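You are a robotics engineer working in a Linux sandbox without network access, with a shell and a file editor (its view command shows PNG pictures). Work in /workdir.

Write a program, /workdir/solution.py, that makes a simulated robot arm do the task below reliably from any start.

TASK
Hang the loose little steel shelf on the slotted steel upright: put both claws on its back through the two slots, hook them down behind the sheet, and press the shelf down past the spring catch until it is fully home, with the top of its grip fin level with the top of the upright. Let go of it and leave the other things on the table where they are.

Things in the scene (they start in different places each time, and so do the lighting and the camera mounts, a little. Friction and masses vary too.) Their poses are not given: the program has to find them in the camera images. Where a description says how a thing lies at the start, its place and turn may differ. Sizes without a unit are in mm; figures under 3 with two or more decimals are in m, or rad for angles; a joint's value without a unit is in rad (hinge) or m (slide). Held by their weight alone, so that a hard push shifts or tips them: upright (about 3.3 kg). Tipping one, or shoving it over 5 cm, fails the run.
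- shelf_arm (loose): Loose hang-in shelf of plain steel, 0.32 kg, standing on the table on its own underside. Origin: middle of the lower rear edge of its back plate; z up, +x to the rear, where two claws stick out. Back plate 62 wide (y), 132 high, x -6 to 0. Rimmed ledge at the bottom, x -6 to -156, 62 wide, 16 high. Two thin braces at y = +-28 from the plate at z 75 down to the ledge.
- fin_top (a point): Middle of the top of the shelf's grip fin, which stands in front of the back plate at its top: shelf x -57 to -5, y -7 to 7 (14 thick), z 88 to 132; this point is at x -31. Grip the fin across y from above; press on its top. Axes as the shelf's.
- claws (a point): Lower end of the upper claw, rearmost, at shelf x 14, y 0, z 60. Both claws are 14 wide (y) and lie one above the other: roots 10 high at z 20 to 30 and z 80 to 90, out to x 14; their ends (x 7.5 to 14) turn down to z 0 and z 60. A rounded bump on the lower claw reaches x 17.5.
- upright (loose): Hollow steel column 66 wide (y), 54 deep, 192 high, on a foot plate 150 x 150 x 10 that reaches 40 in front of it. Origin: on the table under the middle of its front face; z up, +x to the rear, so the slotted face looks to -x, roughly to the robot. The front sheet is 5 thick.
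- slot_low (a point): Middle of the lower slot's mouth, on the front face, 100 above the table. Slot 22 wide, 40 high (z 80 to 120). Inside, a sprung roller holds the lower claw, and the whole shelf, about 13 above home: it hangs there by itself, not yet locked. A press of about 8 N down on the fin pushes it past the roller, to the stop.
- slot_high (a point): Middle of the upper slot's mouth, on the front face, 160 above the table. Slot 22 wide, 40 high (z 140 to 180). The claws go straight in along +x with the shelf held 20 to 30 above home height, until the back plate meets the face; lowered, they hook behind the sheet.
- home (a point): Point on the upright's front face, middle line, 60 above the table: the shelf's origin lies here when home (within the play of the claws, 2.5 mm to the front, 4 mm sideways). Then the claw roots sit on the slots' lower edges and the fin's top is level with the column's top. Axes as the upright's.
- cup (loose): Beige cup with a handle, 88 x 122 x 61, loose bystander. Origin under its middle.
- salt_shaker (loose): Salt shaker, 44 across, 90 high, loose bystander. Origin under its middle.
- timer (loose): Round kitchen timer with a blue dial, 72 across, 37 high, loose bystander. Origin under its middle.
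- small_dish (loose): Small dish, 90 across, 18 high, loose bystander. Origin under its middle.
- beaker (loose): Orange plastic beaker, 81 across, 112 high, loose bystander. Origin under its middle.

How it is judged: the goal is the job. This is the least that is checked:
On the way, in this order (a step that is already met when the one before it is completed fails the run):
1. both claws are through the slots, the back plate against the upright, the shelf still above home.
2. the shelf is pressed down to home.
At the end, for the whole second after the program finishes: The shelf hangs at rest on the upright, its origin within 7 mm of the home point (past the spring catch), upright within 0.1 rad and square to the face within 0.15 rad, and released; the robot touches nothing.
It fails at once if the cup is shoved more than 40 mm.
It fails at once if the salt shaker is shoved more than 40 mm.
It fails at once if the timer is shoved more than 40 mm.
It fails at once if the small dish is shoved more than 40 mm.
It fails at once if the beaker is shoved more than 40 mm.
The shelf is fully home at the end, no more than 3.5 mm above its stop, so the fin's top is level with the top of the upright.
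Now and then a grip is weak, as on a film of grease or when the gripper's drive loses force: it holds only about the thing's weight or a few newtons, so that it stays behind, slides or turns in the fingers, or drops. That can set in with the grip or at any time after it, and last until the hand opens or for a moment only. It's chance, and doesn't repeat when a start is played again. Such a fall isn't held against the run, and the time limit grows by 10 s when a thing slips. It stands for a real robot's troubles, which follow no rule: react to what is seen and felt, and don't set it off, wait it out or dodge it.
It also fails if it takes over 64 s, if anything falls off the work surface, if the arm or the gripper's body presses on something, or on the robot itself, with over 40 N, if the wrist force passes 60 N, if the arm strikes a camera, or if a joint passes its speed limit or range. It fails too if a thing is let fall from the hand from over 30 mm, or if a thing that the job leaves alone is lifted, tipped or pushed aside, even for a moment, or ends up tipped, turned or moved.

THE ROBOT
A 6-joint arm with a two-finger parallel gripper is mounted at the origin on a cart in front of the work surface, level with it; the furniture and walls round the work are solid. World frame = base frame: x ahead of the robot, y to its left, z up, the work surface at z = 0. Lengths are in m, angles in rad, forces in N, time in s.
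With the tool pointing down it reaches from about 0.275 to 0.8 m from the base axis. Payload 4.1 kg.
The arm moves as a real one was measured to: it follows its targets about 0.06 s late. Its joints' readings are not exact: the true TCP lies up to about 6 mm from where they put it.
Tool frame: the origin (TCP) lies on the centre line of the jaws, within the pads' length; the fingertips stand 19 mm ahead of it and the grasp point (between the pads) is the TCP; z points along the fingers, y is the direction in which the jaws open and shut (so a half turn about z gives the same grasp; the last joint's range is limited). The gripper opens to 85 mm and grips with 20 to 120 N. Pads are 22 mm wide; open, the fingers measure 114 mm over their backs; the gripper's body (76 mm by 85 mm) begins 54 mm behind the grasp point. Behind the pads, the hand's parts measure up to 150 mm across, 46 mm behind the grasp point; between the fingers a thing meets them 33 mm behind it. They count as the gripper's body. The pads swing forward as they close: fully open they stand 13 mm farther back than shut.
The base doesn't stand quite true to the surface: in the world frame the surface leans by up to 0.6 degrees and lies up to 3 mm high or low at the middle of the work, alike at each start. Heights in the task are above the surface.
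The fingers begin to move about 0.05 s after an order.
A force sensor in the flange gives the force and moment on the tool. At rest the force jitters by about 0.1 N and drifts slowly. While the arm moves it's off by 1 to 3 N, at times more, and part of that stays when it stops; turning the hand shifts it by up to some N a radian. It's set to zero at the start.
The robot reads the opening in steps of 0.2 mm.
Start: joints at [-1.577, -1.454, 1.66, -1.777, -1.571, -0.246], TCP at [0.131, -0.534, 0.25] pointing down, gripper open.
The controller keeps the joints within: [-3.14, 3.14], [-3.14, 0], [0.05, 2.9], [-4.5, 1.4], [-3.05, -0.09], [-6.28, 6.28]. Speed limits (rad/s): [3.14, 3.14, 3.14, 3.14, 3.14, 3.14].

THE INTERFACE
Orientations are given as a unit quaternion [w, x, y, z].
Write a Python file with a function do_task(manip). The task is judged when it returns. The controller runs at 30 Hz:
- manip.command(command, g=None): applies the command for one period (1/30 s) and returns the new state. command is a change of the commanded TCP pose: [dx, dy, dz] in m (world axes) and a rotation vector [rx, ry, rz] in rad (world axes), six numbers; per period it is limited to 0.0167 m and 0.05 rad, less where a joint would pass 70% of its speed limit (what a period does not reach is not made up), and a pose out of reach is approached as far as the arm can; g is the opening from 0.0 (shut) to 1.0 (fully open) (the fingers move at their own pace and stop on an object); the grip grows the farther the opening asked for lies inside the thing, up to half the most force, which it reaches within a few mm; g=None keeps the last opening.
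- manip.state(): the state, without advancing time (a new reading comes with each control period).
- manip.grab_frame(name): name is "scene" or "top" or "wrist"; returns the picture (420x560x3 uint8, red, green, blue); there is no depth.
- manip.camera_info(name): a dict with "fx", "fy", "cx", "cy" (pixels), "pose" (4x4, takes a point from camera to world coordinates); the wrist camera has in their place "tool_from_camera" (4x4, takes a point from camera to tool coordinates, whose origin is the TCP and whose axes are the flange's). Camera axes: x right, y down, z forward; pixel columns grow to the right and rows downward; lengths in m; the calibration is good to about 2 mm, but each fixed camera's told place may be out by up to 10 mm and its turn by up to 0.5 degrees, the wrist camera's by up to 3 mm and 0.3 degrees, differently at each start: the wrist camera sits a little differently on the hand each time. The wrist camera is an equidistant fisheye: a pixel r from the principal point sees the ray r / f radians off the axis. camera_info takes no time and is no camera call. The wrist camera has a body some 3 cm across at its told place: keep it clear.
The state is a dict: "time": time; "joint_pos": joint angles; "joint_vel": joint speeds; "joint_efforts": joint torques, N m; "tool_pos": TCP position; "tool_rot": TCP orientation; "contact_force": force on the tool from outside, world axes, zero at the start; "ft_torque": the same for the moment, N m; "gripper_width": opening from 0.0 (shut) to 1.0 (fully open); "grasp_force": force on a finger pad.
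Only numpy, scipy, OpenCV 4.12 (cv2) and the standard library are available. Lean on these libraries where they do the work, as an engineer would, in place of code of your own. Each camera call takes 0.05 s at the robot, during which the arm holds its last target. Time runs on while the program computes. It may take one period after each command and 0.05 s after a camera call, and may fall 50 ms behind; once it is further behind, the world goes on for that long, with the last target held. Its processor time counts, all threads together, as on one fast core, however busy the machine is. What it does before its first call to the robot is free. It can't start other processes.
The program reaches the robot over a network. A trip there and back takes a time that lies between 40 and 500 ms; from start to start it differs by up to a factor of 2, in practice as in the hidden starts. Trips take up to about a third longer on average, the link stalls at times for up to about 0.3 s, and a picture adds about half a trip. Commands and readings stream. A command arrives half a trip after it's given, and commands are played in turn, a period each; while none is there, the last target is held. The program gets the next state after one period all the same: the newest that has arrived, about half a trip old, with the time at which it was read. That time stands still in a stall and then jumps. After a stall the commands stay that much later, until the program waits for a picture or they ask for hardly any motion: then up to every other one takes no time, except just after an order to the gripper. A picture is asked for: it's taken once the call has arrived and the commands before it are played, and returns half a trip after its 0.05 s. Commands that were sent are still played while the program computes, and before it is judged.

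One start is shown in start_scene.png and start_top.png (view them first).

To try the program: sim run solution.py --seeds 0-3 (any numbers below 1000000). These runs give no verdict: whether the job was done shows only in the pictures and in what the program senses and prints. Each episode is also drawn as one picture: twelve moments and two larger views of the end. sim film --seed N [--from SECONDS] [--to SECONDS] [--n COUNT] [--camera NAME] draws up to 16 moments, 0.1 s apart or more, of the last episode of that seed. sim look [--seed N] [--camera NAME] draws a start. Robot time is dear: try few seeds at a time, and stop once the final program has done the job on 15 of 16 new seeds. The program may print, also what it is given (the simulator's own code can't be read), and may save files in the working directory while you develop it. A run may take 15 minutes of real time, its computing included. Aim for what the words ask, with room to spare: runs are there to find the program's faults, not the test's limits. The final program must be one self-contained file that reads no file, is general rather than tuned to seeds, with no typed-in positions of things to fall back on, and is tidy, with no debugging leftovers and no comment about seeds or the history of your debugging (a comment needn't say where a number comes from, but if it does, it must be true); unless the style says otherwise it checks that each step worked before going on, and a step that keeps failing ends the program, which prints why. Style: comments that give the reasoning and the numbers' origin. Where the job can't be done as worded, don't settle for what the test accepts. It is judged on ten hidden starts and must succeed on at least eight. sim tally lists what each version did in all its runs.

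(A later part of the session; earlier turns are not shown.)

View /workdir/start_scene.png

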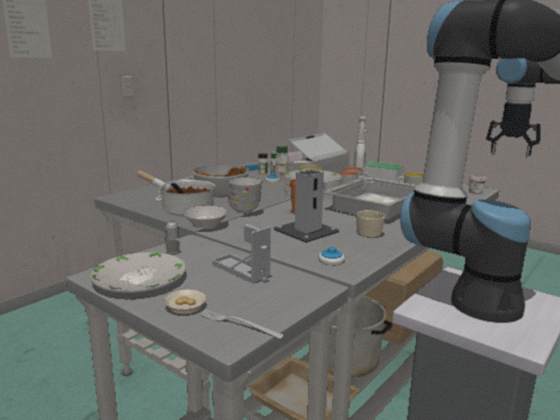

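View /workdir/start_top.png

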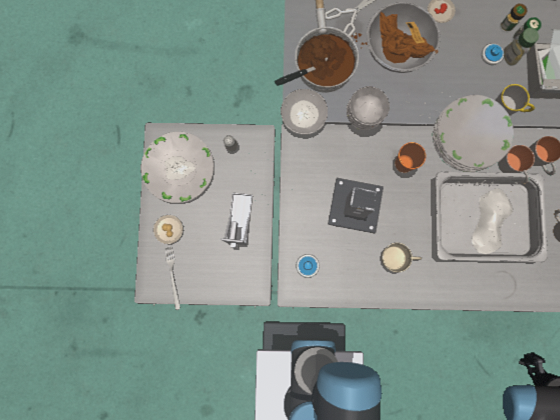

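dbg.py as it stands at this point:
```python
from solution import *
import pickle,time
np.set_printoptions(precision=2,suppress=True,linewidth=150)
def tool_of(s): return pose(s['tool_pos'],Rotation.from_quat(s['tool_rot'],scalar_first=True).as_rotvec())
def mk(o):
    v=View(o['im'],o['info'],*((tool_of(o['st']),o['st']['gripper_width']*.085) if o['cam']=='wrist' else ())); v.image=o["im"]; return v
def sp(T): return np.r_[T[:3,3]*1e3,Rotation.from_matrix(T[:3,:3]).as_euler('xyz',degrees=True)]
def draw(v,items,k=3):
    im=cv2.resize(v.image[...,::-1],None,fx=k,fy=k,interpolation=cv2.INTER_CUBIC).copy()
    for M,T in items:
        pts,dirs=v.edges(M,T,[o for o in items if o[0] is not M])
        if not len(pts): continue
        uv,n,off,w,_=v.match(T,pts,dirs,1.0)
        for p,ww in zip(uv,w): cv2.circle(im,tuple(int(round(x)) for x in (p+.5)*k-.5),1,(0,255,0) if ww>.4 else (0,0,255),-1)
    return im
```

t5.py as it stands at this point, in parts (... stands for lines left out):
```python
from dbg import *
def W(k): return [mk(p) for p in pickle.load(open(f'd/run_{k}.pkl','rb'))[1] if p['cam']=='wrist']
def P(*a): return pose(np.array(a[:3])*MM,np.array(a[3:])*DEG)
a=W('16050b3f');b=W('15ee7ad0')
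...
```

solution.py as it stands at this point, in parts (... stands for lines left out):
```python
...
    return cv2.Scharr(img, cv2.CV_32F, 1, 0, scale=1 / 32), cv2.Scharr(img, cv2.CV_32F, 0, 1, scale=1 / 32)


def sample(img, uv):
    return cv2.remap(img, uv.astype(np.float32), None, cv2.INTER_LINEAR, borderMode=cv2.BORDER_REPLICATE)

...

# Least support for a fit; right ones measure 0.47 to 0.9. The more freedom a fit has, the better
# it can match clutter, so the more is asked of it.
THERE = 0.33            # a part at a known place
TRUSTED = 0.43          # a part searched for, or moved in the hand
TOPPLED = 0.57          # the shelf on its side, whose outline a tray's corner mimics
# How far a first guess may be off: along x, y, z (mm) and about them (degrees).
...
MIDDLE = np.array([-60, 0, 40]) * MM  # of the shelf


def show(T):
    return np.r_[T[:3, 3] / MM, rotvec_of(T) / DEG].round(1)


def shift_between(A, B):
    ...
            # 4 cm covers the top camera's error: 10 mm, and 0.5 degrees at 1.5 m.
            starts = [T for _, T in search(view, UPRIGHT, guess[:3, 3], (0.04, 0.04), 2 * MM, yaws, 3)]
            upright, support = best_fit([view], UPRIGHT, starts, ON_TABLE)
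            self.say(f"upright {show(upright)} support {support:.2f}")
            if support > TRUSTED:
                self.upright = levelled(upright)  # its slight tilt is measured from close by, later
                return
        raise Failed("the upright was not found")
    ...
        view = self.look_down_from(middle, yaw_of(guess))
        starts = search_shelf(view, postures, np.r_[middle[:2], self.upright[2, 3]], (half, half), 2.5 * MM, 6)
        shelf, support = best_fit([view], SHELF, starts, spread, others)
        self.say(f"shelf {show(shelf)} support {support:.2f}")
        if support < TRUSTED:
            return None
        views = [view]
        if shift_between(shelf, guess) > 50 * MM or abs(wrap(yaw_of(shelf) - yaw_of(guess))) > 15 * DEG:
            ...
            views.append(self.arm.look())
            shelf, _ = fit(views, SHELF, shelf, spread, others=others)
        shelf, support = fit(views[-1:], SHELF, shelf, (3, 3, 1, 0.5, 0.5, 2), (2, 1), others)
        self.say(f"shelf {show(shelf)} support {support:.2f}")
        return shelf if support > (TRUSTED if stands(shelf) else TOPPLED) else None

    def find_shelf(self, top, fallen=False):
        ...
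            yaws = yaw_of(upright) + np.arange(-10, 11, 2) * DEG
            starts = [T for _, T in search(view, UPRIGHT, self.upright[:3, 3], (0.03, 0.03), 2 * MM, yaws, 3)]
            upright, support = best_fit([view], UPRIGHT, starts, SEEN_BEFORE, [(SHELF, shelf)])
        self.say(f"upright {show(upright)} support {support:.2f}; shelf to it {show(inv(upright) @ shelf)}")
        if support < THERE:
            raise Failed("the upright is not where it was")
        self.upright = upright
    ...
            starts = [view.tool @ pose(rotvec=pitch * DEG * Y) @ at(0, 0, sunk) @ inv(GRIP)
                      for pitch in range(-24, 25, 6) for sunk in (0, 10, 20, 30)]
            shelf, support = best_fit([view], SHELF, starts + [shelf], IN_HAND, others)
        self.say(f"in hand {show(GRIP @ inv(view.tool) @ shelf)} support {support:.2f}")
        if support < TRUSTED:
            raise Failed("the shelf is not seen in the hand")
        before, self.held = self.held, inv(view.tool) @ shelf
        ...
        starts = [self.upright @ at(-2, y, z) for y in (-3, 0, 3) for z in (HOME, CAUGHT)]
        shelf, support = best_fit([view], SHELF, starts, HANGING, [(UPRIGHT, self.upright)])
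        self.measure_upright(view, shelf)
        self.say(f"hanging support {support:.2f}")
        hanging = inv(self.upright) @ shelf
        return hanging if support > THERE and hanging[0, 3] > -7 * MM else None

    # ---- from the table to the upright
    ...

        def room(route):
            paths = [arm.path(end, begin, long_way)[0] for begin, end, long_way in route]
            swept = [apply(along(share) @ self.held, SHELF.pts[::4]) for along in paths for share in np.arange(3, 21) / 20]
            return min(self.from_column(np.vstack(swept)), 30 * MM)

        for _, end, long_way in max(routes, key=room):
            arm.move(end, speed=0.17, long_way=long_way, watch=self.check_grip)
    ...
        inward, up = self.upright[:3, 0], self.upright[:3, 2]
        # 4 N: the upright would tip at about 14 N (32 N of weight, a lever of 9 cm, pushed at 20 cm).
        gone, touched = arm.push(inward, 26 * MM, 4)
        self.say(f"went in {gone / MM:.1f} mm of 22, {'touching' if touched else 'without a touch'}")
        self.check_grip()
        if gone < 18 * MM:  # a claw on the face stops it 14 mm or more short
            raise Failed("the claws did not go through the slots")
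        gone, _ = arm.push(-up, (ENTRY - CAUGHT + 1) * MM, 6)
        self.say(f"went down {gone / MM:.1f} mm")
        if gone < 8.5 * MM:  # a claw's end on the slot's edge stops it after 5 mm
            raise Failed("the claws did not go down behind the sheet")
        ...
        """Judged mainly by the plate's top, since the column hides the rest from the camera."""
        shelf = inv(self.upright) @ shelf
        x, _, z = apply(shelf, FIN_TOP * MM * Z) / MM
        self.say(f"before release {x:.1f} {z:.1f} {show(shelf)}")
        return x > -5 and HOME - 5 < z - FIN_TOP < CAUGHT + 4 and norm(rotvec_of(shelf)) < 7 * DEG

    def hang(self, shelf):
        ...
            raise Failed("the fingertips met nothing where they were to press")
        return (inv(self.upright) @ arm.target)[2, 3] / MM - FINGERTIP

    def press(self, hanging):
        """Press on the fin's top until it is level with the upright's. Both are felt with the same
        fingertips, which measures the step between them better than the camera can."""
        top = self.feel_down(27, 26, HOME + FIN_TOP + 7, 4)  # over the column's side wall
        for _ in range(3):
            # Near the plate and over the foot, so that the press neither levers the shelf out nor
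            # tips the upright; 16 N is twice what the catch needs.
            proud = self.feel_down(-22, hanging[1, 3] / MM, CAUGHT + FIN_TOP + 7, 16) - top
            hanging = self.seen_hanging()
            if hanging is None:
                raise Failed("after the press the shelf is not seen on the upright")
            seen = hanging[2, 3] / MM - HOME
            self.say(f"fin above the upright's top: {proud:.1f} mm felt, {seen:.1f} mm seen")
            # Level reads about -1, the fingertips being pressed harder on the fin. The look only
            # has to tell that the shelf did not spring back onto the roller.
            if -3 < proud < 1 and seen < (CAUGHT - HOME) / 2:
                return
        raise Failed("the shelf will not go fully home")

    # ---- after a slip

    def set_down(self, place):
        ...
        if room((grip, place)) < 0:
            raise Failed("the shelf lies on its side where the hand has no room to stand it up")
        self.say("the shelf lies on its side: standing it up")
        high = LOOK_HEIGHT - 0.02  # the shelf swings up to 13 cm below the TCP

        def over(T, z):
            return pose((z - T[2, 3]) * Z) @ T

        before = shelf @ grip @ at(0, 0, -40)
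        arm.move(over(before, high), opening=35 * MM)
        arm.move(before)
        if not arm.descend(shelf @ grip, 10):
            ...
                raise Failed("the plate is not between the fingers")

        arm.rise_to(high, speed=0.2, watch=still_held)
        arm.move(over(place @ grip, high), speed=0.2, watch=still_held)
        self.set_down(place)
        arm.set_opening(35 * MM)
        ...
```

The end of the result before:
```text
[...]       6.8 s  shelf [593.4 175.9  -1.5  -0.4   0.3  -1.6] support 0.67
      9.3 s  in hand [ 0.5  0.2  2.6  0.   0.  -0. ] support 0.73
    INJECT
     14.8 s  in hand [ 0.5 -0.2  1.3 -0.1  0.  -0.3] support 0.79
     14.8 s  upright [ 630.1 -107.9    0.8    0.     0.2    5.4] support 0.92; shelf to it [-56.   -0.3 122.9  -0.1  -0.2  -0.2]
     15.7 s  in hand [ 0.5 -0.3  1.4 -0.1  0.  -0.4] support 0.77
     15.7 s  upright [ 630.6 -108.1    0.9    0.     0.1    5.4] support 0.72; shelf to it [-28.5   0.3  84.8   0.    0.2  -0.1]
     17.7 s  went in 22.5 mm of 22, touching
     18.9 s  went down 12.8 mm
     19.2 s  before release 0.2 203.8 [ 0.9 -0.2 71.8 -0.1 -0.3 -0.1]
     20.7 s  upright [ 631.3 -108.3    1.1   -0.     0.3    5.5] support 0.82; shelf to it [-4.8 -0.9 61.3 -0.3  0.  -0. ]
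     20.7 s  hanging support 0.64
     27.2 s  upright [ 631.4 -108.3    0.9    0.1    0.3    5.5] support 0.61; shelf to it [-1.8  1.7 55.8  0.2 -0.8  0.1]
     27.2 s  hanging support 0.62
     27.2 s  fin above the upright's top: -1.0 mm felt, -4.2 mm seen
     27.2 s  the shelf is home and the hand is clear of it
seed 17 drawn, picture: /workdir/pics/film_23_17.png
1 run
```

```bash
cd /workdir; cat > t7.py <<'E'
from dbg import *
import sys
ims=[]
for k,t0 in [('1658d0b7',22.2),('15afa599',21.6),('1719ddcc',20.7)]:
    log,pics=pickle.load(open(f'd/run_{k}.pkl','rb'))
    L=[s for c,g,s in log if s['time']>t0+.3];f0=np.median([s['contact_force'][2] for s in L])
    print(k,[(round(s['tool_pos'][2]*1e3,1),round(s['contact_force'][2]-f0,1)) for s in L[::2] if s['contact_force'][2]-f0>3.5])
    ims+=[cv2.resize(p['im'][40:360,180:380,::-1],None,fx=3,fy=3,interpolation=cv2.INTER_CUBIC) for p in pics[-2:]]
cv2.imwrite('d/m.png',np.vstack([np.hstack(ims[0::2]),np.hstack(ims[1::2])]))
E
python3 t7.py | sed 's/np.float64//g'
```

View /workdir/d/m.png

```text
1658d0b7 [((210.0), (6.0)), ((209.9), (13.8)), ((209.9), (11.9)), ((222.4), (7.0)), ((221.8), (5.7)), ((221.1), (3.9)), ((209.6), (6.7)), ((209.4), (14.2)), ((209.3), (20.2)), ((209.3), (20.2))]
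15afa599 [((210.1), (11.1)), ((209.9), (18.9)), ((222.5), (6.4)), ((222.0), (6.3)), ((221.3), (4.3)), ((209.6), (10.0)), ((209.5), (18.1)), ((209.4), (21.2)), ((209.7), (10.6))]
1719ddcc [((209.9), (12.3)), ((209.8), (19.5)), ((222.5), (5.4)), ((222.1), (7.0)), ((221.3), (4.7)), ((220.7), (4.1)), ((209.5), (9.6)), ((209.4), (17.4)), ((209.3), (21.1)), ((209.6), (10.6))]
```

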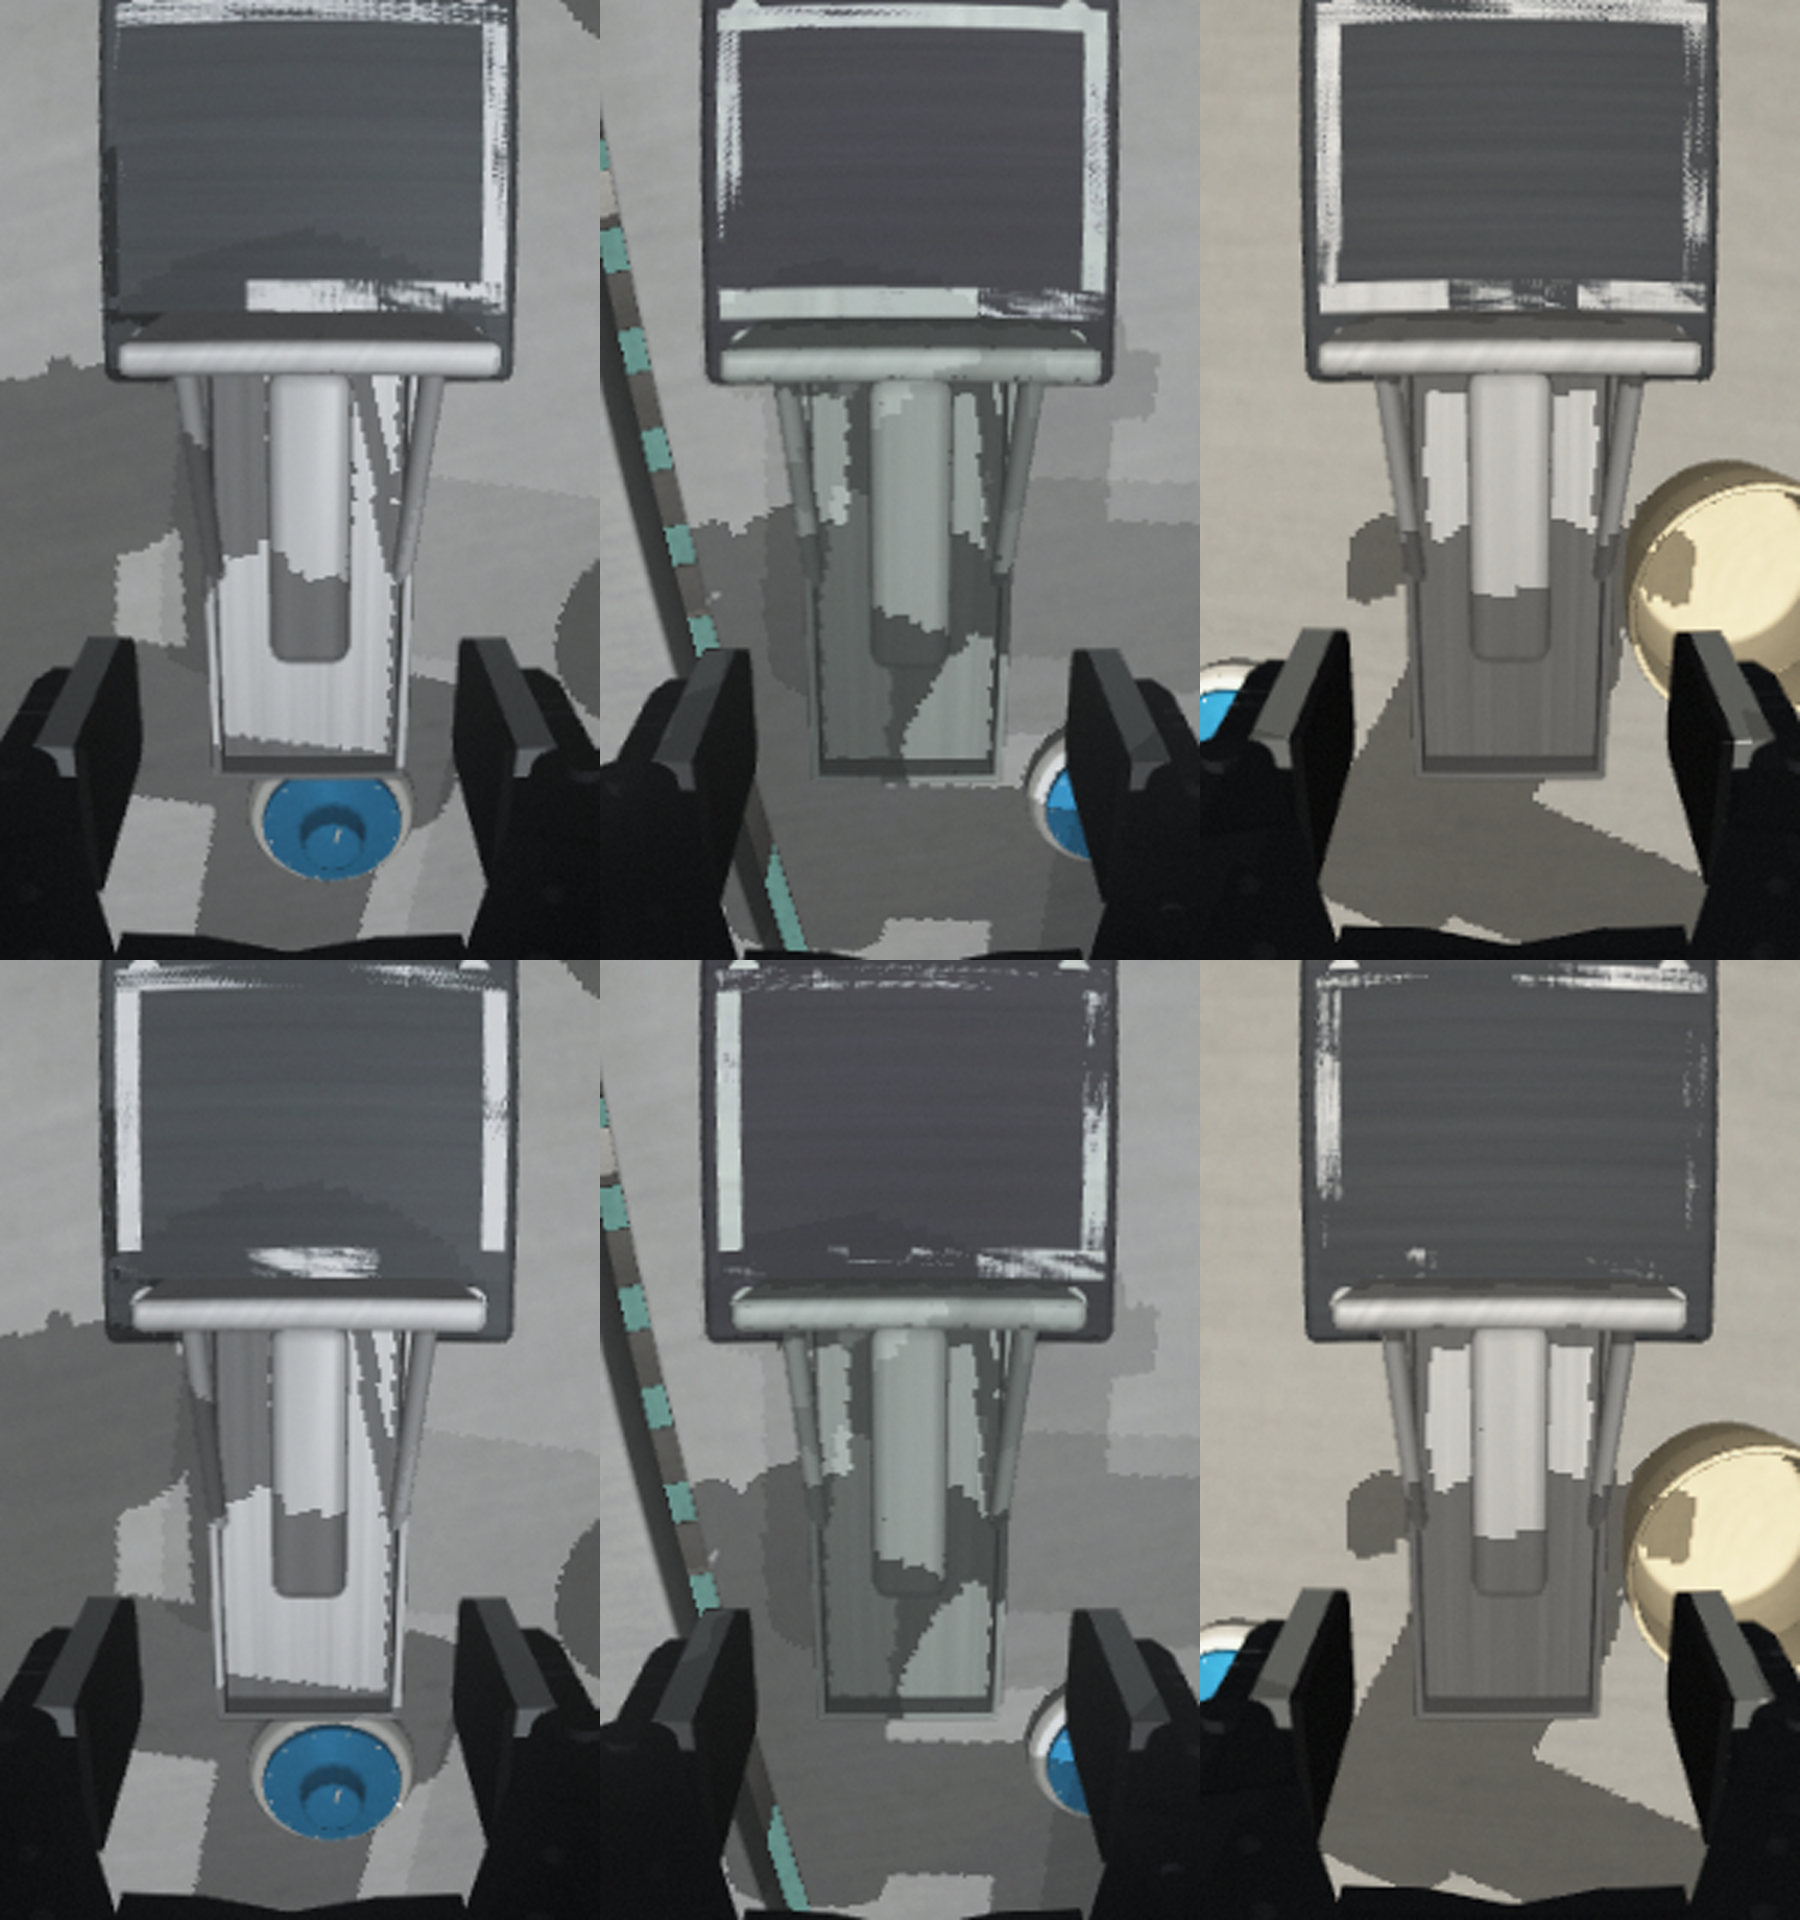

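```bash
cd /workdir; cat > ed.py <<'E'
s=open('solution.py').read()
def rep(a,b):
    global s
    assert a in s,a
    s=s.replace(a,b)
a=s.index("    def press(self");b=s.index("    # ---- after a slip")
s=s[:a]+'''    def press(self, hanging):
        """Press on the fin's top until it is level with the upright's. The camera, looking down,
        cannot tell that, so both tops are felt with the same light touch."""
        touch = 4  # N: half of what the catch holds, so a shelf still on it is felt there
        top = self.feel_down(27, 26, HOME + FIN_TOP + 7, touch)  # over the column's side wall
        # Near the plate and over the foot, so that the press neither levers the shelf out nor tips
        # the upright.
        on_fin = -22, apply(hanging, FIN_TOP * MM * Z)[1] / MM, CAUGHT + FIN_TOP + 7
        for _ in range(3):
            self.feel_down(*on_fin, 16)  # twice what the catch needs
            proud = self.feel_down(*on_fin, touch) - top
            self.say(f"pressed: the fin's top is {proud:+.1f} mm from the upright's")
            if self.seen_hanging() is None:
                raise Failed("after the press the shelf is not seen on the upright")
            if abs(proud) < 1.5:
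                return
        raise Failed("the shelf will not go fully home")

'''+s[b:]
rep('''            self.say(f"upright {show(upright)} support {support:.2f}")
            if support > TRUSTED:
''','''            if support > THERE:
                self.say(f"upright {where(upright)}, support {support:.2f}")
''')
rep('''THERE = 0.33            # a part at a known place
TRUSTED = 0.43          # a part searched for, or moved in the hand''','''THERE = 0.33            # the upright, or the shelf on it
TRUSTED = 0.43          # the shelf on the table or in the hand''')
rep('''def show(T):
    return np.r_[T[:3, 3] / MM, rotvec_of(T) / DEG].round(1)
''','''def where(T):
    return f"at ({T[0, 3] / MM:.0f}, {T[1, 3] / MM:.0f}) mm, turned {yaw_of(T) / DEG:.0f} deg"
''')
rep('''        self.say(f"shelf {show(shelf)} support {support:.2f}")
        if support < TRUSTED:
''','''        if support < TRUSTED:
''')
rep('''        self.say(f"shelf {show(shelf)} support {support:.2f}")
        return shelf if support > (TRUSTED if stands(shelf) else TOPPLED) else None
''','''        if support < (TRUSTED if stands(shelf) else TOPPLED):
            return None
        self.say(f"shelf {where(shelf)}, support {support:.2f}")
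        return shelf
''')
rep('''        self.say(f"upright {show(upright)} support {support:.2f}; shelf to it {show(inv(upright) @ shelf)}")
''','')
rep('''        self.say(f"in hand {show(GRIP @ inv(view.tool) @ shelf)} support {support:.2f}")
''','')
rep('''        self.say(f"hanging support {support:.2f}")
''','')
rep('''        self.say(f"before release {x:.1f} {z:.1f} {show(shelf)}")
''','')
rep('''f"went in {gone / MM:.1f} mm of 22, {'touching' if touched else 'without a touch'}"''','''f"claws in: {gone / MM:.1f} mm of 22, {'plate on the face' if touched else 'no touch felt'}"''')
rep('''f"went down {gone / MM:.1f} mm"''','''f"claws down: {gone / MM:.1f} mm"''')
rep('''        return hanging if support > THERE and hanging[0, 3] > -7 * MM else None''','''        return hanging if support > THERE and apply(hanging, FIN_TOP * MM * Z)[0] > -9 * MM else None''')
rep('''            swept = [apply(along(share) @ self.held, SHELF.pts[::4]) for along in paths for share in np.arange(3, 21) / 20]
''','''            swept = [apply(along(share) @ self.held, SHELF.pts[::4])
                     for along in paths for share in np.linspace(0.15, 1, 18)]
''')
rep('''        ON_ITS''' if False else '''def sample(img, uv):''','''def sample(img, uv):''')
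rep('''        before = shelf @ grip @ at(0, 0, -40)
        arm.move(over(before, high), opening=35 * MM)''','''        before = shelf @ grip @ at(0, 0, -40)
        arm.move(over(before, high), opening=35 * MM)''')
rep('''        high = LOOK_HEIGHT - 0.02  # the shelf swings up to 13 cm below the TCP

        def over(T, z):
            return pose((z - T[2, 3]) * Z) @ T
''','''        high = 0.25  # the shelf swings up to 13 cm below the TCP, and so stays over the bystanders

        def over(T):
            return pose((high - T[2, 3]) * Z) @ T
''')
rep("over(before, high)","over(before)");rep("over(place @ grip, high)","over(place @ grip)")
open('solution.py','w').write(s)
E
python3 ed.py; awk 'length>120{print FILENAME": "FNR}' solution.py; python3 -m pyflakes solution.py 2>/dev/null; sed -n '/-- the arm/,$p' solution.py
```

```text
# ------------------------------------------------------------------ the arm

DOWN = pose(rotvec=np.pi * X)  # the tool pointing down, its camera towards +x
STROKE = 85 * MM


class Arm:
    """Keeps the commanded pose, since commands are changes and the readings arrive late."""

    def __init__(self, manip):
        self.manip = manip
        self.state = manip.state()
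        self.target = self.tool
        self.forces = deque([self.state["contact_force"]], maxlen=4)

    @property
    def tool(self):
        return pose(self.state["tool_pos"], Rotation.from_quat(self.state["tool_rot"], scalar_first=True).as_rotvec())

    @property
    def opening(self):
        return self.state["gripper_width"] * STROKE

    @property
    def force(self):
        return np.mean(self.forces, axis=0)

    def step(self, T, opening=None):
        change = np.r_[T[:3, 3] - self.target[:3, 3], rotvec_of(T @ inv(self.target))]
        self.state = self.manip.command(change, None if opening is None else opening / STROKE)
        self.forces.append(np.array(self.state["contact_force"]))
        self.target = T

    def hold(self, seconds):
        for _ in range(round(seconds / PERIOD)):
            self.step(self.target)

    def settle(self):
        """Wait until the readings have caught up with the commands and show the arm at rest."""
        still = 0
        for _ in range(45):  # 1.5 s covers the slowest trip and a stall
            self.step(self.target)
            there = norm(self.state["tool_pos"] - self.target[:3, 3]) < 0.5 * MM
            still = still + 1 if there and np.abs(self.state["joint_vel"]).max() < 0.02 else 0
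            if still >= self.forces.maxlen:
                return

    def path(self, goal, start=None, long_way=False):
        """The pose as a function of the share of the way to goal, and the way's length and turn.
        It is an arc round the base, as a straight line could cut inside the arm's least reach."""
        start = self.target if start is None else start
        a, b = (np.array([np.hypot(*T[:2, 3]), np.arctan2(T[1, 3], T[0, 3]), T[2, 3]]) for T in (start, goal))
        # The last joint stands at (base angle - yaw); keep it well inside its +-2 pi.
        joint = self.state["joint_pos"][5] + wrap(a[1] - yaw_of(start) - self.state["joint_pos"][5])
        turn = wrap(yaw_of(goal) - yaw_of(start))
        if long_way or abs(joint + b[1] - a[1] - turn) > 5.3:
            turn -= np.copysign(2 * np.pi, turn)
        tilt = rotvec_of(inv(pose(rotvec=turn * Z) @ start) @ goal)

        def along(share):
            r, angle, z = a + share * (b - a)
            T = pose(rotvec=share * turn * Z) @ start @ pose(rotvec=share * tilt)
            T[:3, 3] = r * np.cos(angle), r * np.sin(angle), z
            return T

        return along, norm((b - a) * [1, max(a[0], b[0]), 1]), abs(turn) + norm(tilt)

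    def move(self, goal, speed=0.35, opening=None, watch=None, long_way=False):
        """Move through free space, easing in and out; speed is the peak. The turn is held to
        1.1 rad/s so that the controller cuts no command short. watch() may raise to stop."""
        along, length, turn = self.path(goal, long_way=long_way)
        seconds = max(np.pi / 2 * length / speed, np.pi / 2 * turn / 1.1, 2 * np.sqrt(length), 0.2)
        for phase in np.linspace(0, np.pi, int(np.ceil(seconds / PERIOD)) + 1)[1:]:
            self.step(along((1 - np.cos(phase)) / 2), opening)
            if watch:
                watch()

    def rise_to(self, z, **options):
        if z > self.target[2, 3]:
            self.move(pose((z - self.target[2, 3]) * Z) @ self.target, **options)

    def push(self, direction, distance, limit):
        """Go straight until the resisting force passes limit or distance is covered; returns the
        way gone and whether it met that force. The target stays within 2 mm of the last reading.
        The arm gives about 1 mm to 12 N, so that caps the force near 25 N however late the reading."""
        self.settle()
        start, origin, rest = self.target, self.state["tool_pos"], self.force
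        sent = gone = 0
        for _ in range(round((3 + distance / (3 * MM)) / PERIOD)):  # the slowest link allows 3 mm/s
            sent = min(max(sent, min(sent + 0.7 * MM, gone + 2 * MM)), distance)
            self.step(pose(sent * direction) @ start)
            gone = (self.state["tool_pos"] - origin) @ direction
            if min((rest - f) @ direction for f in list(self.forces)[-2:]) > limit:
                self.step(pose(gone * direction) @ start)
                return gone, True
            if gone > distance - 0.5 * MM:
                break
        return gone, False

    def descend(self, goal, limit):
        """Go down to goal unless something bears on the hand with limit first; says if it got there."""
        self.settle()
        rest = self.force

        def watch():
            if min((f - rest)[2] for f in list(self.forces)[-2:]) > limit:
                raise Failed("something is in the way")

        try:
            self.move(goal, speed=0.07, watch=watch)
        except Failed:
            self.move(self.tool)
            return False
        return True

    def set_opening(self, opening):
        """Order an opening and wait until the fingers have reached it or stopped on something."""
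        self.step(self.target, opening)
        before, widths = self.opening, deque(maxlen=5)
        for _ in range(75):
            self.step(self.target)
            widths.append((self.state["time"], self.opening))
            stopped = widths[-1][0] - widths[0][0] > 0.1 and abs(widths[-1][1] - widths[0][1]) < 0.3 * MM
            if abs(self.opening - opening) < 1.5 * MM or (stopped and abs(self.opening - before) > 2 * MM):
                return

    def look(self, name="wrist"):
        info = self.manip.camera_info(name)
        if name != "wrist":
            return View(self.manip.grab_frame(name), info)
        self.hold(0.2)  # the arm is 0.06 s late and rings briefly
        image = self.manip.grab_frame(name)
        self.state = self.manip.state()
        off = inv(self.target) @ self.tool
        if norm(off[:3, 3]) > 3 * MM or norm(rotvec_of(off)) > DEG:
            self.settle()  # either the reading is stale or the controller cut a command short
            self.target = self.tool
        return View(image, info, self.tool, self.opening)


# ------------------------------------------------------------------ the job

# The tool in the shelf's frame. The pads (22 wide) lie on the fin near the shelf's centre of mass;
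# the fingertips stay above the braces, and the fin's top stays 13 mm short of the palm.
GRIP = at(-36, 0, 112) @ DOWN
AJAR = 50 * MM          # 18 mm to spare on each side of the fin
FIRM = 30               # N on a pad; a sound grip reads about 60
LOOK_HEIGHT = 0.27      # of the TCP: the fingertips pass 6 cm over the upright
FIN_TOP = 132           # mm above the shelf's origin
FINGERTIP = 19          # mm ahead of the TCP
# Heights of the shelf's underside above the table, mm.
CARRY = 125             # over the tallest bystander, the beaker (112)
ENTRY = 85              # the middle of the 20 to 30 above home at which the claws go in
CAUGHT = 73             # resting on the roller
HOME = 60

# Least support for a fit; right ones measure 0.47 to 0.9. The more freedom a fit has, the better
# it can match clutter, so the more is asked of it.
THERE = 0.33            # the upright, or the shelf on it
TRUSTED = 0.43          # the shelf on the table or in the hand
TOPPLED = 0.57          # the shelf on its side, whose outline a tray's corner mimics
# How far a first guess may be off: along x, y, z (mm) and about them (degrees).
ON_TABLE = (10, 10, 4, 0.7, 0.7, 5)
ASKEW = (10, 10, 10, 8, 8, 8)       # after a fall the shelf may lean on something
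IN_HAND = (10, 2, 8, 0.7, 6, 0.7)   # between flat pads it can only slide and pitch
HANGING = (3, 3, 3, 1, 1.5, 2)
SEEN_BEFORE = (4, 4, 2, 0.5, 0.5, 2)

# All that the arm can reach ahead of it: centre, half sizes, and the top camera's pixel on the table.
WORKSPACE = np.array([0.53, 0, 0]), (0.27, 0.55), 3 * MM
MIDDLE = np.array([-60, 0, 40]) * MM  # of the shelf


def where(T):
    return f"at ({T[0, 3] / MM:.0f}, {T[1, 3] / MM:.0f}) mm, turned {yaw_of(T) / DEG:.0f} deg"


def shift_between(A, B):
    """How far the shelf's claws lie apart in two poses of it."""
    claws = MM * np.array([(14, 0, 0), (14, 0, 90)])
    return norm(apply(A, claws) - apply(B, claws), axis=1).max()


def stands(shelf):
    return shelf[2, 2] > np.cos(30 * DEG)


class Job:
    def __init__(self, manip):
        self.arm = Arm(manip)
        self.parked = self.arm.target  # here the arm hides nothing from the top camera
        self.upright = None            # its pose in the world
        self.spot = None               # where the shelf stood at first: a place known to be free
        self.held = None               # the shelf's pose in the tool frame

    def say(self, text):
        print(f"{self.arm.state['time']:5.1f} s  {text}")

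    # ---- finding things

    def look_down_from(self, point, yaw):
        """A wrist picture from high above the point."""
        radius = np.hypot(*point[:2])
        xy = point[:2] * np.clip(radius, 0.31, 0.76) / radius  # well within the arm's reach
        if self.arm.target[2, 3] < LOOK_HEIGHT - 0.03:
            self.arm.rise_to(LOOK_HEIGHT)
        self.arm.move(pose((*xy, LOOK_HEIGHT), yaw * Z) @ DOWN, opening=AJAR)
        return self.arm.look()

    def find_upright(self, top):
        # It faces roughly to the robot; beyond 45 degrees its square foot would be ambiguous.
        for _, guess in search(top, UPRIGHT, *WORKSPACE, np.arange(-40, 41, 4) * DEG, 3):
            view = self.look_down_from(apply(guess, -90 * MM * X), yaw_of(guess))
            yaws = yaw_of(guess) + np.arange(-8, 9, 2) * DEG
            # 4 cm covers the top camera's error: 10 mm, and 0.5 degrees at 1.5 m.
            starts = [T for _, T in search(view, UPRIGHT, guess[:3, 3], (0.04, 0.04), 2 * MM, yaws, 3)]
            upright, support = best_fit([view], UPRIGHT, starts, ON_TABLE)
            if support > THERE:
                self.say(f"upright {where(upright)}, support {support:.2f}")
                self.upright = levelled(upright)  # its slight tilt is measured from close by, later
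                return
        raise Failed("the upright was not found")

    def shelf_near(self, guess, fallen):
        """The shelf's pose if the wrist camera finds it near the pose guess, else None."""
        others = [(UPRIGHT, self.upright)]
        postures, spread, half = (STANDING + ON_ITS_SIDE, ASKEW, 0.27) if fallen else (STANDING, ON_TABLE, 0.17)
        middle = apply(guess, MIDDLE)
        view = self.look_down_from(middle, yaw_of(guess))
        starts = search_shelf(view, postures, np.r_[middle[:2], self.upright[2, 3]], (half, half), 2.5 * MM, 6)
        shelf, support = best_fit([view], SHELF, starts, spread, others)
        if support < TRUSTED:
            return None
        views = [view]
        if shift_between(shelf, guess) > 50 * MM or abs(wrap(yaw_of(shelf) - yaw_of(guess))) > 15 * DEG:
            views = [self.look_down_from(apply(shelf, MIDDLE), yaw_of(shelf))]  # travel and turn up high
            shelf, _ = fit(views, SHELF, shelf, spread, (6, 4, 2.5, 1.5, 1), others)
        if stands(shelf):  # a look from just over the fin confirms it, and gives its height by parallax
            self.arm.move(shelf @ at(0, 0, 55) @ GRIP)
            views.append(self.arm.look())
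            shelf, _ = fit(views, SHELF, shelf, spread, others=others)
        shelf, support = fit(views[-1:], SHELF, shelf, (3, 3, 1, 0.5, 0.5, 2), (2, 1), others)
        if support < (TRUSTED if stands(shelf) else TOPPLED):
            return None
        self.say(f"shelf {where(shelf)}, support {support:.2f}")
        return shelf

    def find_shelf(self, top, fallen=False):
        """Try the top camera's likeliest places in turn: it sees the shelf only 20 pixels wide."""
        tried = []
        for guess in search_shelf(top, STANDING + ON_ITS_SIDE if fallen else STANDING, *WORKSPACE, 15):
            middle = apply(guess, MIDDLE)
            if len(tried) < 4 and all(norm(middle - other) > 0.08 for other in tried):
                tried.append(middle)
                shelf = self.shelf_near(guess, fallen)
                if shelf is not None:
                    return shelf
        raise Failed("the shelf was not found on the table, standing or on its side")

    def find_again(self):
        """Look for the shelf under the hand, and failing that in the top camera."""
        arm = self.arm
        shelf = self.shelf_near(levelled(arm.target @ inv(GRIP)), fallen=True)
        if shelf is None:
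            arm.rise_to(LOOK_HEIGHT)
            arm.move(self.parked)
            shelf = self.find_shelf(arm.look("top"), fallen=True)
        return shelf

    def measure_upright(self, view, shelf):
        # Starting level as well keeps an error of tilt from being handed on from look to look.
        starts = [self.upright, levelled(self.upright)]
        upright, support = best_fit([view], UPRIGHT, starts, SEEN_BEFORE, [(SHELF, shelf)])
        if support < THERE:  # nudged, perhaps, by the shelf
            yaws = yaw_of(upright) + np.arange(-10, 11, 2) * DEG
            starts = [T for _, T in search(view, UPRIGHT, self.upright[:3, 3], (0.03, 0.03), 2 * MM, yaws, 3)]
            upright, support = best_fit([view], UPRIGHT, starts, SEEN_BEFORE, [(SHELF, shelf)])
        if support < THERE:
            raise Failed("the upright is not where it was")
        self.upright = upright

    def measure_held(self, view):
        """Update the shelf's pose in the hand; returns how far its claws have moved."""
        others = [(UPRIGHT, self.upright)]
        shelf, support = fit([view], SHELF, view.tool @ self.held, IN_HAND, others=others)
        if support < 0.6 or shift_between(shelf, view.tool @ self.held) > 3 * MM:
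            # It may have slipped beyond the fit's reach: try it pitched about the pads and sunk.
            starts = [view.tool @ pose(rotvec=pitch * DEG * Y) @ at(0, 0, sunk) @ inv(GRIP)
                      for pitch in range(-24, 25, 6) for sunk in (0, 10, 20, 30)]
            shelf, support = best_fit([view], SHELF, starts + [shelf], IN_HAND, others)
        if support < TRUSTED:
            raise Failed("the shelf is not seen in the hand")
        before, self.held = self.held, inv(view.tool) @ shelf
        return shift_between(before, self.held)

    def seen_hanging(self):
        """Rise clear of the fin and look: the shelf's pose relative to the upright if it hangs
        there, else None. From in front of the fin the camera sees the ledge as well."""
        arm = self.arm
        over_fin = self.upright @ at(-55, 0, CAUGHT + FIN_TOP + FINGERTIP + 10) @ DOWN
        arm.rise_to(over_fin[2, 3], speed=0.15)
        arm.move(over_fin, opening=AJAR)
        view = arm.look()
        starts = [self.upright @ at(-2, y, z) for y in (-3, 0, 3) for z in (HOME, CAUGHT)]
        shelf, support = best_fit([view], SHELF, starts, HANGING, [(UPRIGHT, self.upright)])
        self.measure_upright(view, shelf)
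        hanging = inv(self.upright) @ shelf
        return hanging if support > THERE and apply(hanging, FIN_TOP * MM * Z)[0] > -9 * MM else None

    # ---- from the table to the upright

    @property
    def holding(self):
        return 10 * MM < self.arm.opening < 18 * MM  # the fin is 14 thick

    def check_grip(self):
        if not self.holding:
            raise Failed("the shelf is not between the fingers")

    def from_column(self, pts):
        """The least distance of world points from the column."""
        pts = apply(inv(self.upright), pts)
        return norm(pts - np.clip(pts, *UPRIGHT.boxes[0].T), axis=1).min()

    def pick(self, shelf):
        """Grip the fin, and lift a little to see that the shelf comes along."""
        arm = self.arm
        if not arm.descend(shelf @ GRIP, 10):
            raise Failed("the fingers met something on the way to the fin")
        self.held = inv(GRIP)
        arm.set_opening(0)
        self.check_grip()
        arm.rise_to(arm.target[2, 3] + 15 * MM)
        # Some mm are the camera mount's error, which shows once the pads have centred the fin.
        if self.measure_held(arm.look()) > 7 * MM:
            raise Failed("the shelf did not come up with the hand")
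        if arm.state["grasp_force"] < FIRM:
            raise Failed("the grip is weak")

    def carry(self, place):
        """Bring the shelf level over place, at a height that clears everything but the upright.
        The route is the simplest that keeps 30 mm from that: turning the short or the long way,
        directly or by a point in front of the face where the ledge (125 from the grip) can swing."""
        arm = self.arm
        lowest = apply(arm.target @ self.held, SHELF.pts)[:, 2].min()
        arm.rise_to(arm.target[2, 3] + self.upright[2, 3] + CARRY * MM - lowest, speed=0.2, watch=self.check_grip)
        start, goal = arm.target, place @ at(0, 0, CARRY) @ inv(self.held)
        via = start.copy()
        via[:2, 3] = apply(self.upright, -190 * MM * X)[:2]
        routes = [[(start, goal, long_way)] for long_way in (False, True)]
        routes += [[(start, via, False), (via, goal, long_way)] for long_way in (False, True)]

        def room(route):
            paths = [arm.path(end, begin, long_way)[0] for begin, end, long_way in route]
            swept = [apply(along(share) @ self.held, SHELF.pts[::4])
                     for along in paths for share in np.linspace(0.15, 1, 18)]
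            return min(self.from_column(np.vstack(swept)), 30 * MM)

        for _, end, long_way in max(routes, key=room):
            arm.move(end, speed=0.17, long_way=long_way, watch=self.check_grip)

    def line_up(self):
        """Hold the shelf square before the slots, its plate 22 mm from the face. It goes on only
        when a look shows it lined up, and still where the look before had it in the hand."""
        arm = self.arm
        for _ in range(5):
            view = arm.look()
            self.check_grip()
            moved = self.measure_held(view)
            slip = self.held @ GRIP
            if norm(slip[:3, 3]) > 14 * MM or norm(rotvec_of(slip)) > 10 * DEG:  # the pads begin to leave the fin
                raise Failed("the shelf has slipped too far in the fingers")
            self.measure_upright(view, view.tool @ self.held)
            waiting = self.upright @ at(-28, 0, ENTRY)  # the longer claw stays 10 mm from the face
            if moved < 2.5 * MM and shift_between(view.tool @ self.held, waiting) < 3 * MM:
                arm.move(waiting @ at(6, 0, 0) @ inv(self.held))
                return
            arm.move(waiting @ inv(self.held), speed=0.15, watch=self.check_grip)
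        raise Failed("the shelf keeps shifting in the fingers")

    def hook(self):
        """Claws in until the plate meets the face, then down onto the roller."""
        arm = self.arm
        inward, up = self.upright[:3, 0], self.upright[:3, 2]
        # 4 N: the upright would tip at about 14 N (32 N of weight, a lever of 9 cm, pushed at 20 cm).
        gone, touched = arm.push(inward, 26 * MM, 4)
        self.say(f"claws in: {gone / MM:.1f} mm of 22, {'plate on the face' if touched else 'no touch felt'}")
        self.check_grip()
        if gone < 18 * MM:  # a claw on the face stops it 14 mm or more short
            raise Failed("the claws did not go through the slots")
        gone, _ = arm.push(-up, (ENTRY - CAUGHT + 1) * MM, 6)
        self.say(f"claws down: {gone / MM:.1f} mm")
        if gone < 8.5 * MM:  # a claw's end on the slot's edge stops it after 5 mm
            raise Failed("the claws did not go down behind the sheet")
        # A weak grip would let the hand go on without the shelf, so look before letting go.
        view = arm.look()
        shelf, support = fit([view], SHELF, view.tool @ self.held, IN_HAND, others=[(UPRIGHT, self.upright)])
        if support < TRUSTED or not self.is_hooked(shelf):
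            self.measure_held(view)
            if not self.is_hooked(view.tool @ self.held):
                raise Failed("the shelf did not follow the hand onto the upright")

    def is_hooked(self, shelf):
        """Judged mainly by the plate's top, since the column hides the rest from the camera."""
        shelf = inv(self.upright) @ shelf
        x, _, z = apply(shelf, FIN_TOP * MM * Z) / MM
        return x > -5 and HOME - 5 < z - FIN_TOP < CAUGHT + 4 and norm(rotvec_of(shelf)) < 7 * DEG

    def hang(self, shelf):
        """One try at getting the shelf from the table onto the upright: its pose there, or None.
        Either way the hand ends empty."""
        may_hang = False
        try:
            if stands(shelf):
                self.pick(shelf)
                self.carry(self.upright @ at(-55, 0, 0))
                self.line_up()
                may_hang = True
                self.hook()
            else:
                self.stand_up(shelf)
        except Failed as why:
            self.say(f"this try failed: {why}")
            with suppress(Failed):  # should it drop on the way, it is looked for all the same
                if self.holding and self.put_back():
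                    may_hang = False
        self.arm.set_opening(35 * MM)
        return self.seen_hanging() if may_hang else None

    # ---- pressing it home

    def feel_down(self, x, y, height, limit):
        """Lower the shut fingertips at x, y of the upright from height (all mm) until they bear
        with limit; returns the height at which they did."""
        arm = self.arm
        clear = CAUGHT + FIN_TOP + 7
        over = self.upright @ at(x, y, clear + FINGERTIP) @ DOWN
        arm.rise_to(over[2, 3])
        arm.move(over)
        arm.set_opening(0)
        arm.move(over @ at(0, 0, max(clear - height, 0)))
        if not arm.push(-self.upright[:3, 2], (height - HOME - FIN_TOP + 10) * MM, limit)[1]:
            raise Failed("the fingertips met nothing where they were to press")
        return (inv(self.upright) @ arm.target)[2, 3] / MM - FINGERTIP

    def press(self, hanging):
        """Press on the fin's top until it is level with the upright's. The camera, looking down,
        cannot tell that, so both tops are felt with the same light touch."""
        touch = 4  # N: half of what the catch holds, so a shelf still on it is felt there
        top = self.feel_down(27, 26, HOME + FIN_TOP + 7, touch)  # over the column's side wall
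        # Near the plate and over the foot, so that the press neither levers the shelf out nor tips
        # the upright.
        on_fin = -22, apply(hanging, FIN_TOP * MM * Z)[1] / MM, CAUGHT + FIN_TOP + 7
        for _ in range(3):
            self.feel_down(*on_fin, 16)  # twice what the catch needs
            proud = self.feel_down(*on_fin, touch) - top
            self.say(f"pressed: the fin's top is {proud:+.1f} mm from the upright's")
            if self.seen_hanging() is None:
                raise Failed("after the press the shelf is not seen on the upright")
            if abs(proud) < 1.5:
                return
        raise Failed("the shelf will not go fully home")

    # ---- after a slip

    def set_down(self, place):
        if self.arm.descend(place @ at(0, 0, 8) @ inv(self.held), 7):
            self.arm.push(-Z, 20 * MM, 5)

    def put_back(self):
        """Stand a badly held shelf on the table for a fresh grip; False if it is hooked after all."""
        arm = self.arm
        with suppress(Failed):  # else the last pose seen must do; all moves down are guarded
            self.measure_held(arm.look())
        x, y, z = (inv(self.upright) @ arm.target @ self.held)[:3, 3] / MM
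        if z < 30:  # hardly lifted yet
            arm.push(-Z, (max(z, 0) + 4) * MM, 5)
            return True
        if -20 < x < 15 and abs(y) < 20:  # the claws may be in the slots
            arm.push(Z, max(ENTRY - z, 0) * MM, 8)
            if arm.push(-self.upright[:3, 0], (min(x, 0) + 28) * MM, 6)[1]:
                return False
        self.carry(self.spot)
        self.set_down(self.spot)
        return True

    def stand_up(self, shelf):
        """Grip a shelf that lies on its side by the upper top corner of its back plate, turn it a
        quarter and stand it down. The hand leans one way to take it and the other way to leave it."""
        arm = self.arm
        side = np.sign(shelf[2, 1])

        def grip_leaning(lean):
            # Jaws across the plate, camera uppermost; the pads stay 5 mm or more above the fin.
            ahead = -side * np.cos(lean) * Y - np.sin(lean) * Z
            camera = side * np.sin(lean) * Y - np.cos(lean) * Z
            grip = at(-3, side * 34, 116)
            grip[:3, :3] = np.c_[camera, np.cross(ahead, camera), ahead]
            return grip

        def room(plan):
            # The hand and wrist, 30 cm long, must clear the column and stay within the arm's reach.
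            grip, place = plan
            axis = np.outer(np.linspace(0.06, 0.3, 9), -Z)
            pts = np.vstack([apply(T @ grip, axis) for T in (shelf, place)])
            radius = np.hypot(pts[:, 0], pts[:, 1])
            return min(self.from_column(pts) - 0.07, radius.min() - 0.25, 0.8 - radius.max(), 0.03)

        where_it_lies = pose((*apply(shelf, 31 * MM * Z)[:2], self.upright[2, 3]), yaw_of(shelf) * Z)
        plans = [(grip_leaning(lean * DEG), place) for place in (where_it_lies, self.spot) for lean in (40, 25)]
        grip, place = max(plans, key=room)
        if room((grip, place)) < 0:
            raise Failed("the shelf lies on its side where the hand has no room to stand it up")
        self.say("the shelf lies on its side: standing it up")
        high = 0.25  # the shelf swings up to 13 cm below the TCP, and so stays over the bystanders

        def over(T):
            return pose((high - T[2, 3]) * Z) @ T

        before = shelf @ grip @ at(0, 0, -40)
        arm.move(over(before), opening=35 * MM)
        arm.move(before)
        if not arm.descend(shelf @ grip, 10):
            raise Failed("the fingers met something on the way to the plate")
        arm.set_opening(0)
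        self.held = inv(grip)

        def still_held():
            if not 3 * MM < arm.opening < 10 * MM:  # the plate is 6 thick
                raise Failed("the plate is not between the fingers")

        arm.rise_to(high, speed=0.2, watch=still_held)
        arm.move(over(place @ grip), speed=0.2, watch=still_held)
        self.set_down(place)
        arm.set_opening(35 * MM)
        arm.move(arm.target @ at(0, 0, -50))

    def run(self):
        top = self.arm.look("top")
        self.find_upright(top)
        shelf = self.spot = self.find_shelf(top)
        for tries_left in (3, 2, 1, 0):
            hanging = self.hang(shelf)
            if hanging is not None:
                break
            if not tries_left:
                raise Failed("four tries did not get the shelf onto the upright")
            shelf = self.find_again()
        self.press(hanging)
        self.say("the shelf is home and the hand is clear of it")


def do_task(manip):
    try:
        Job(manip).run()
    except Failed as why:
        print(f"Stopped: {why}.")
```

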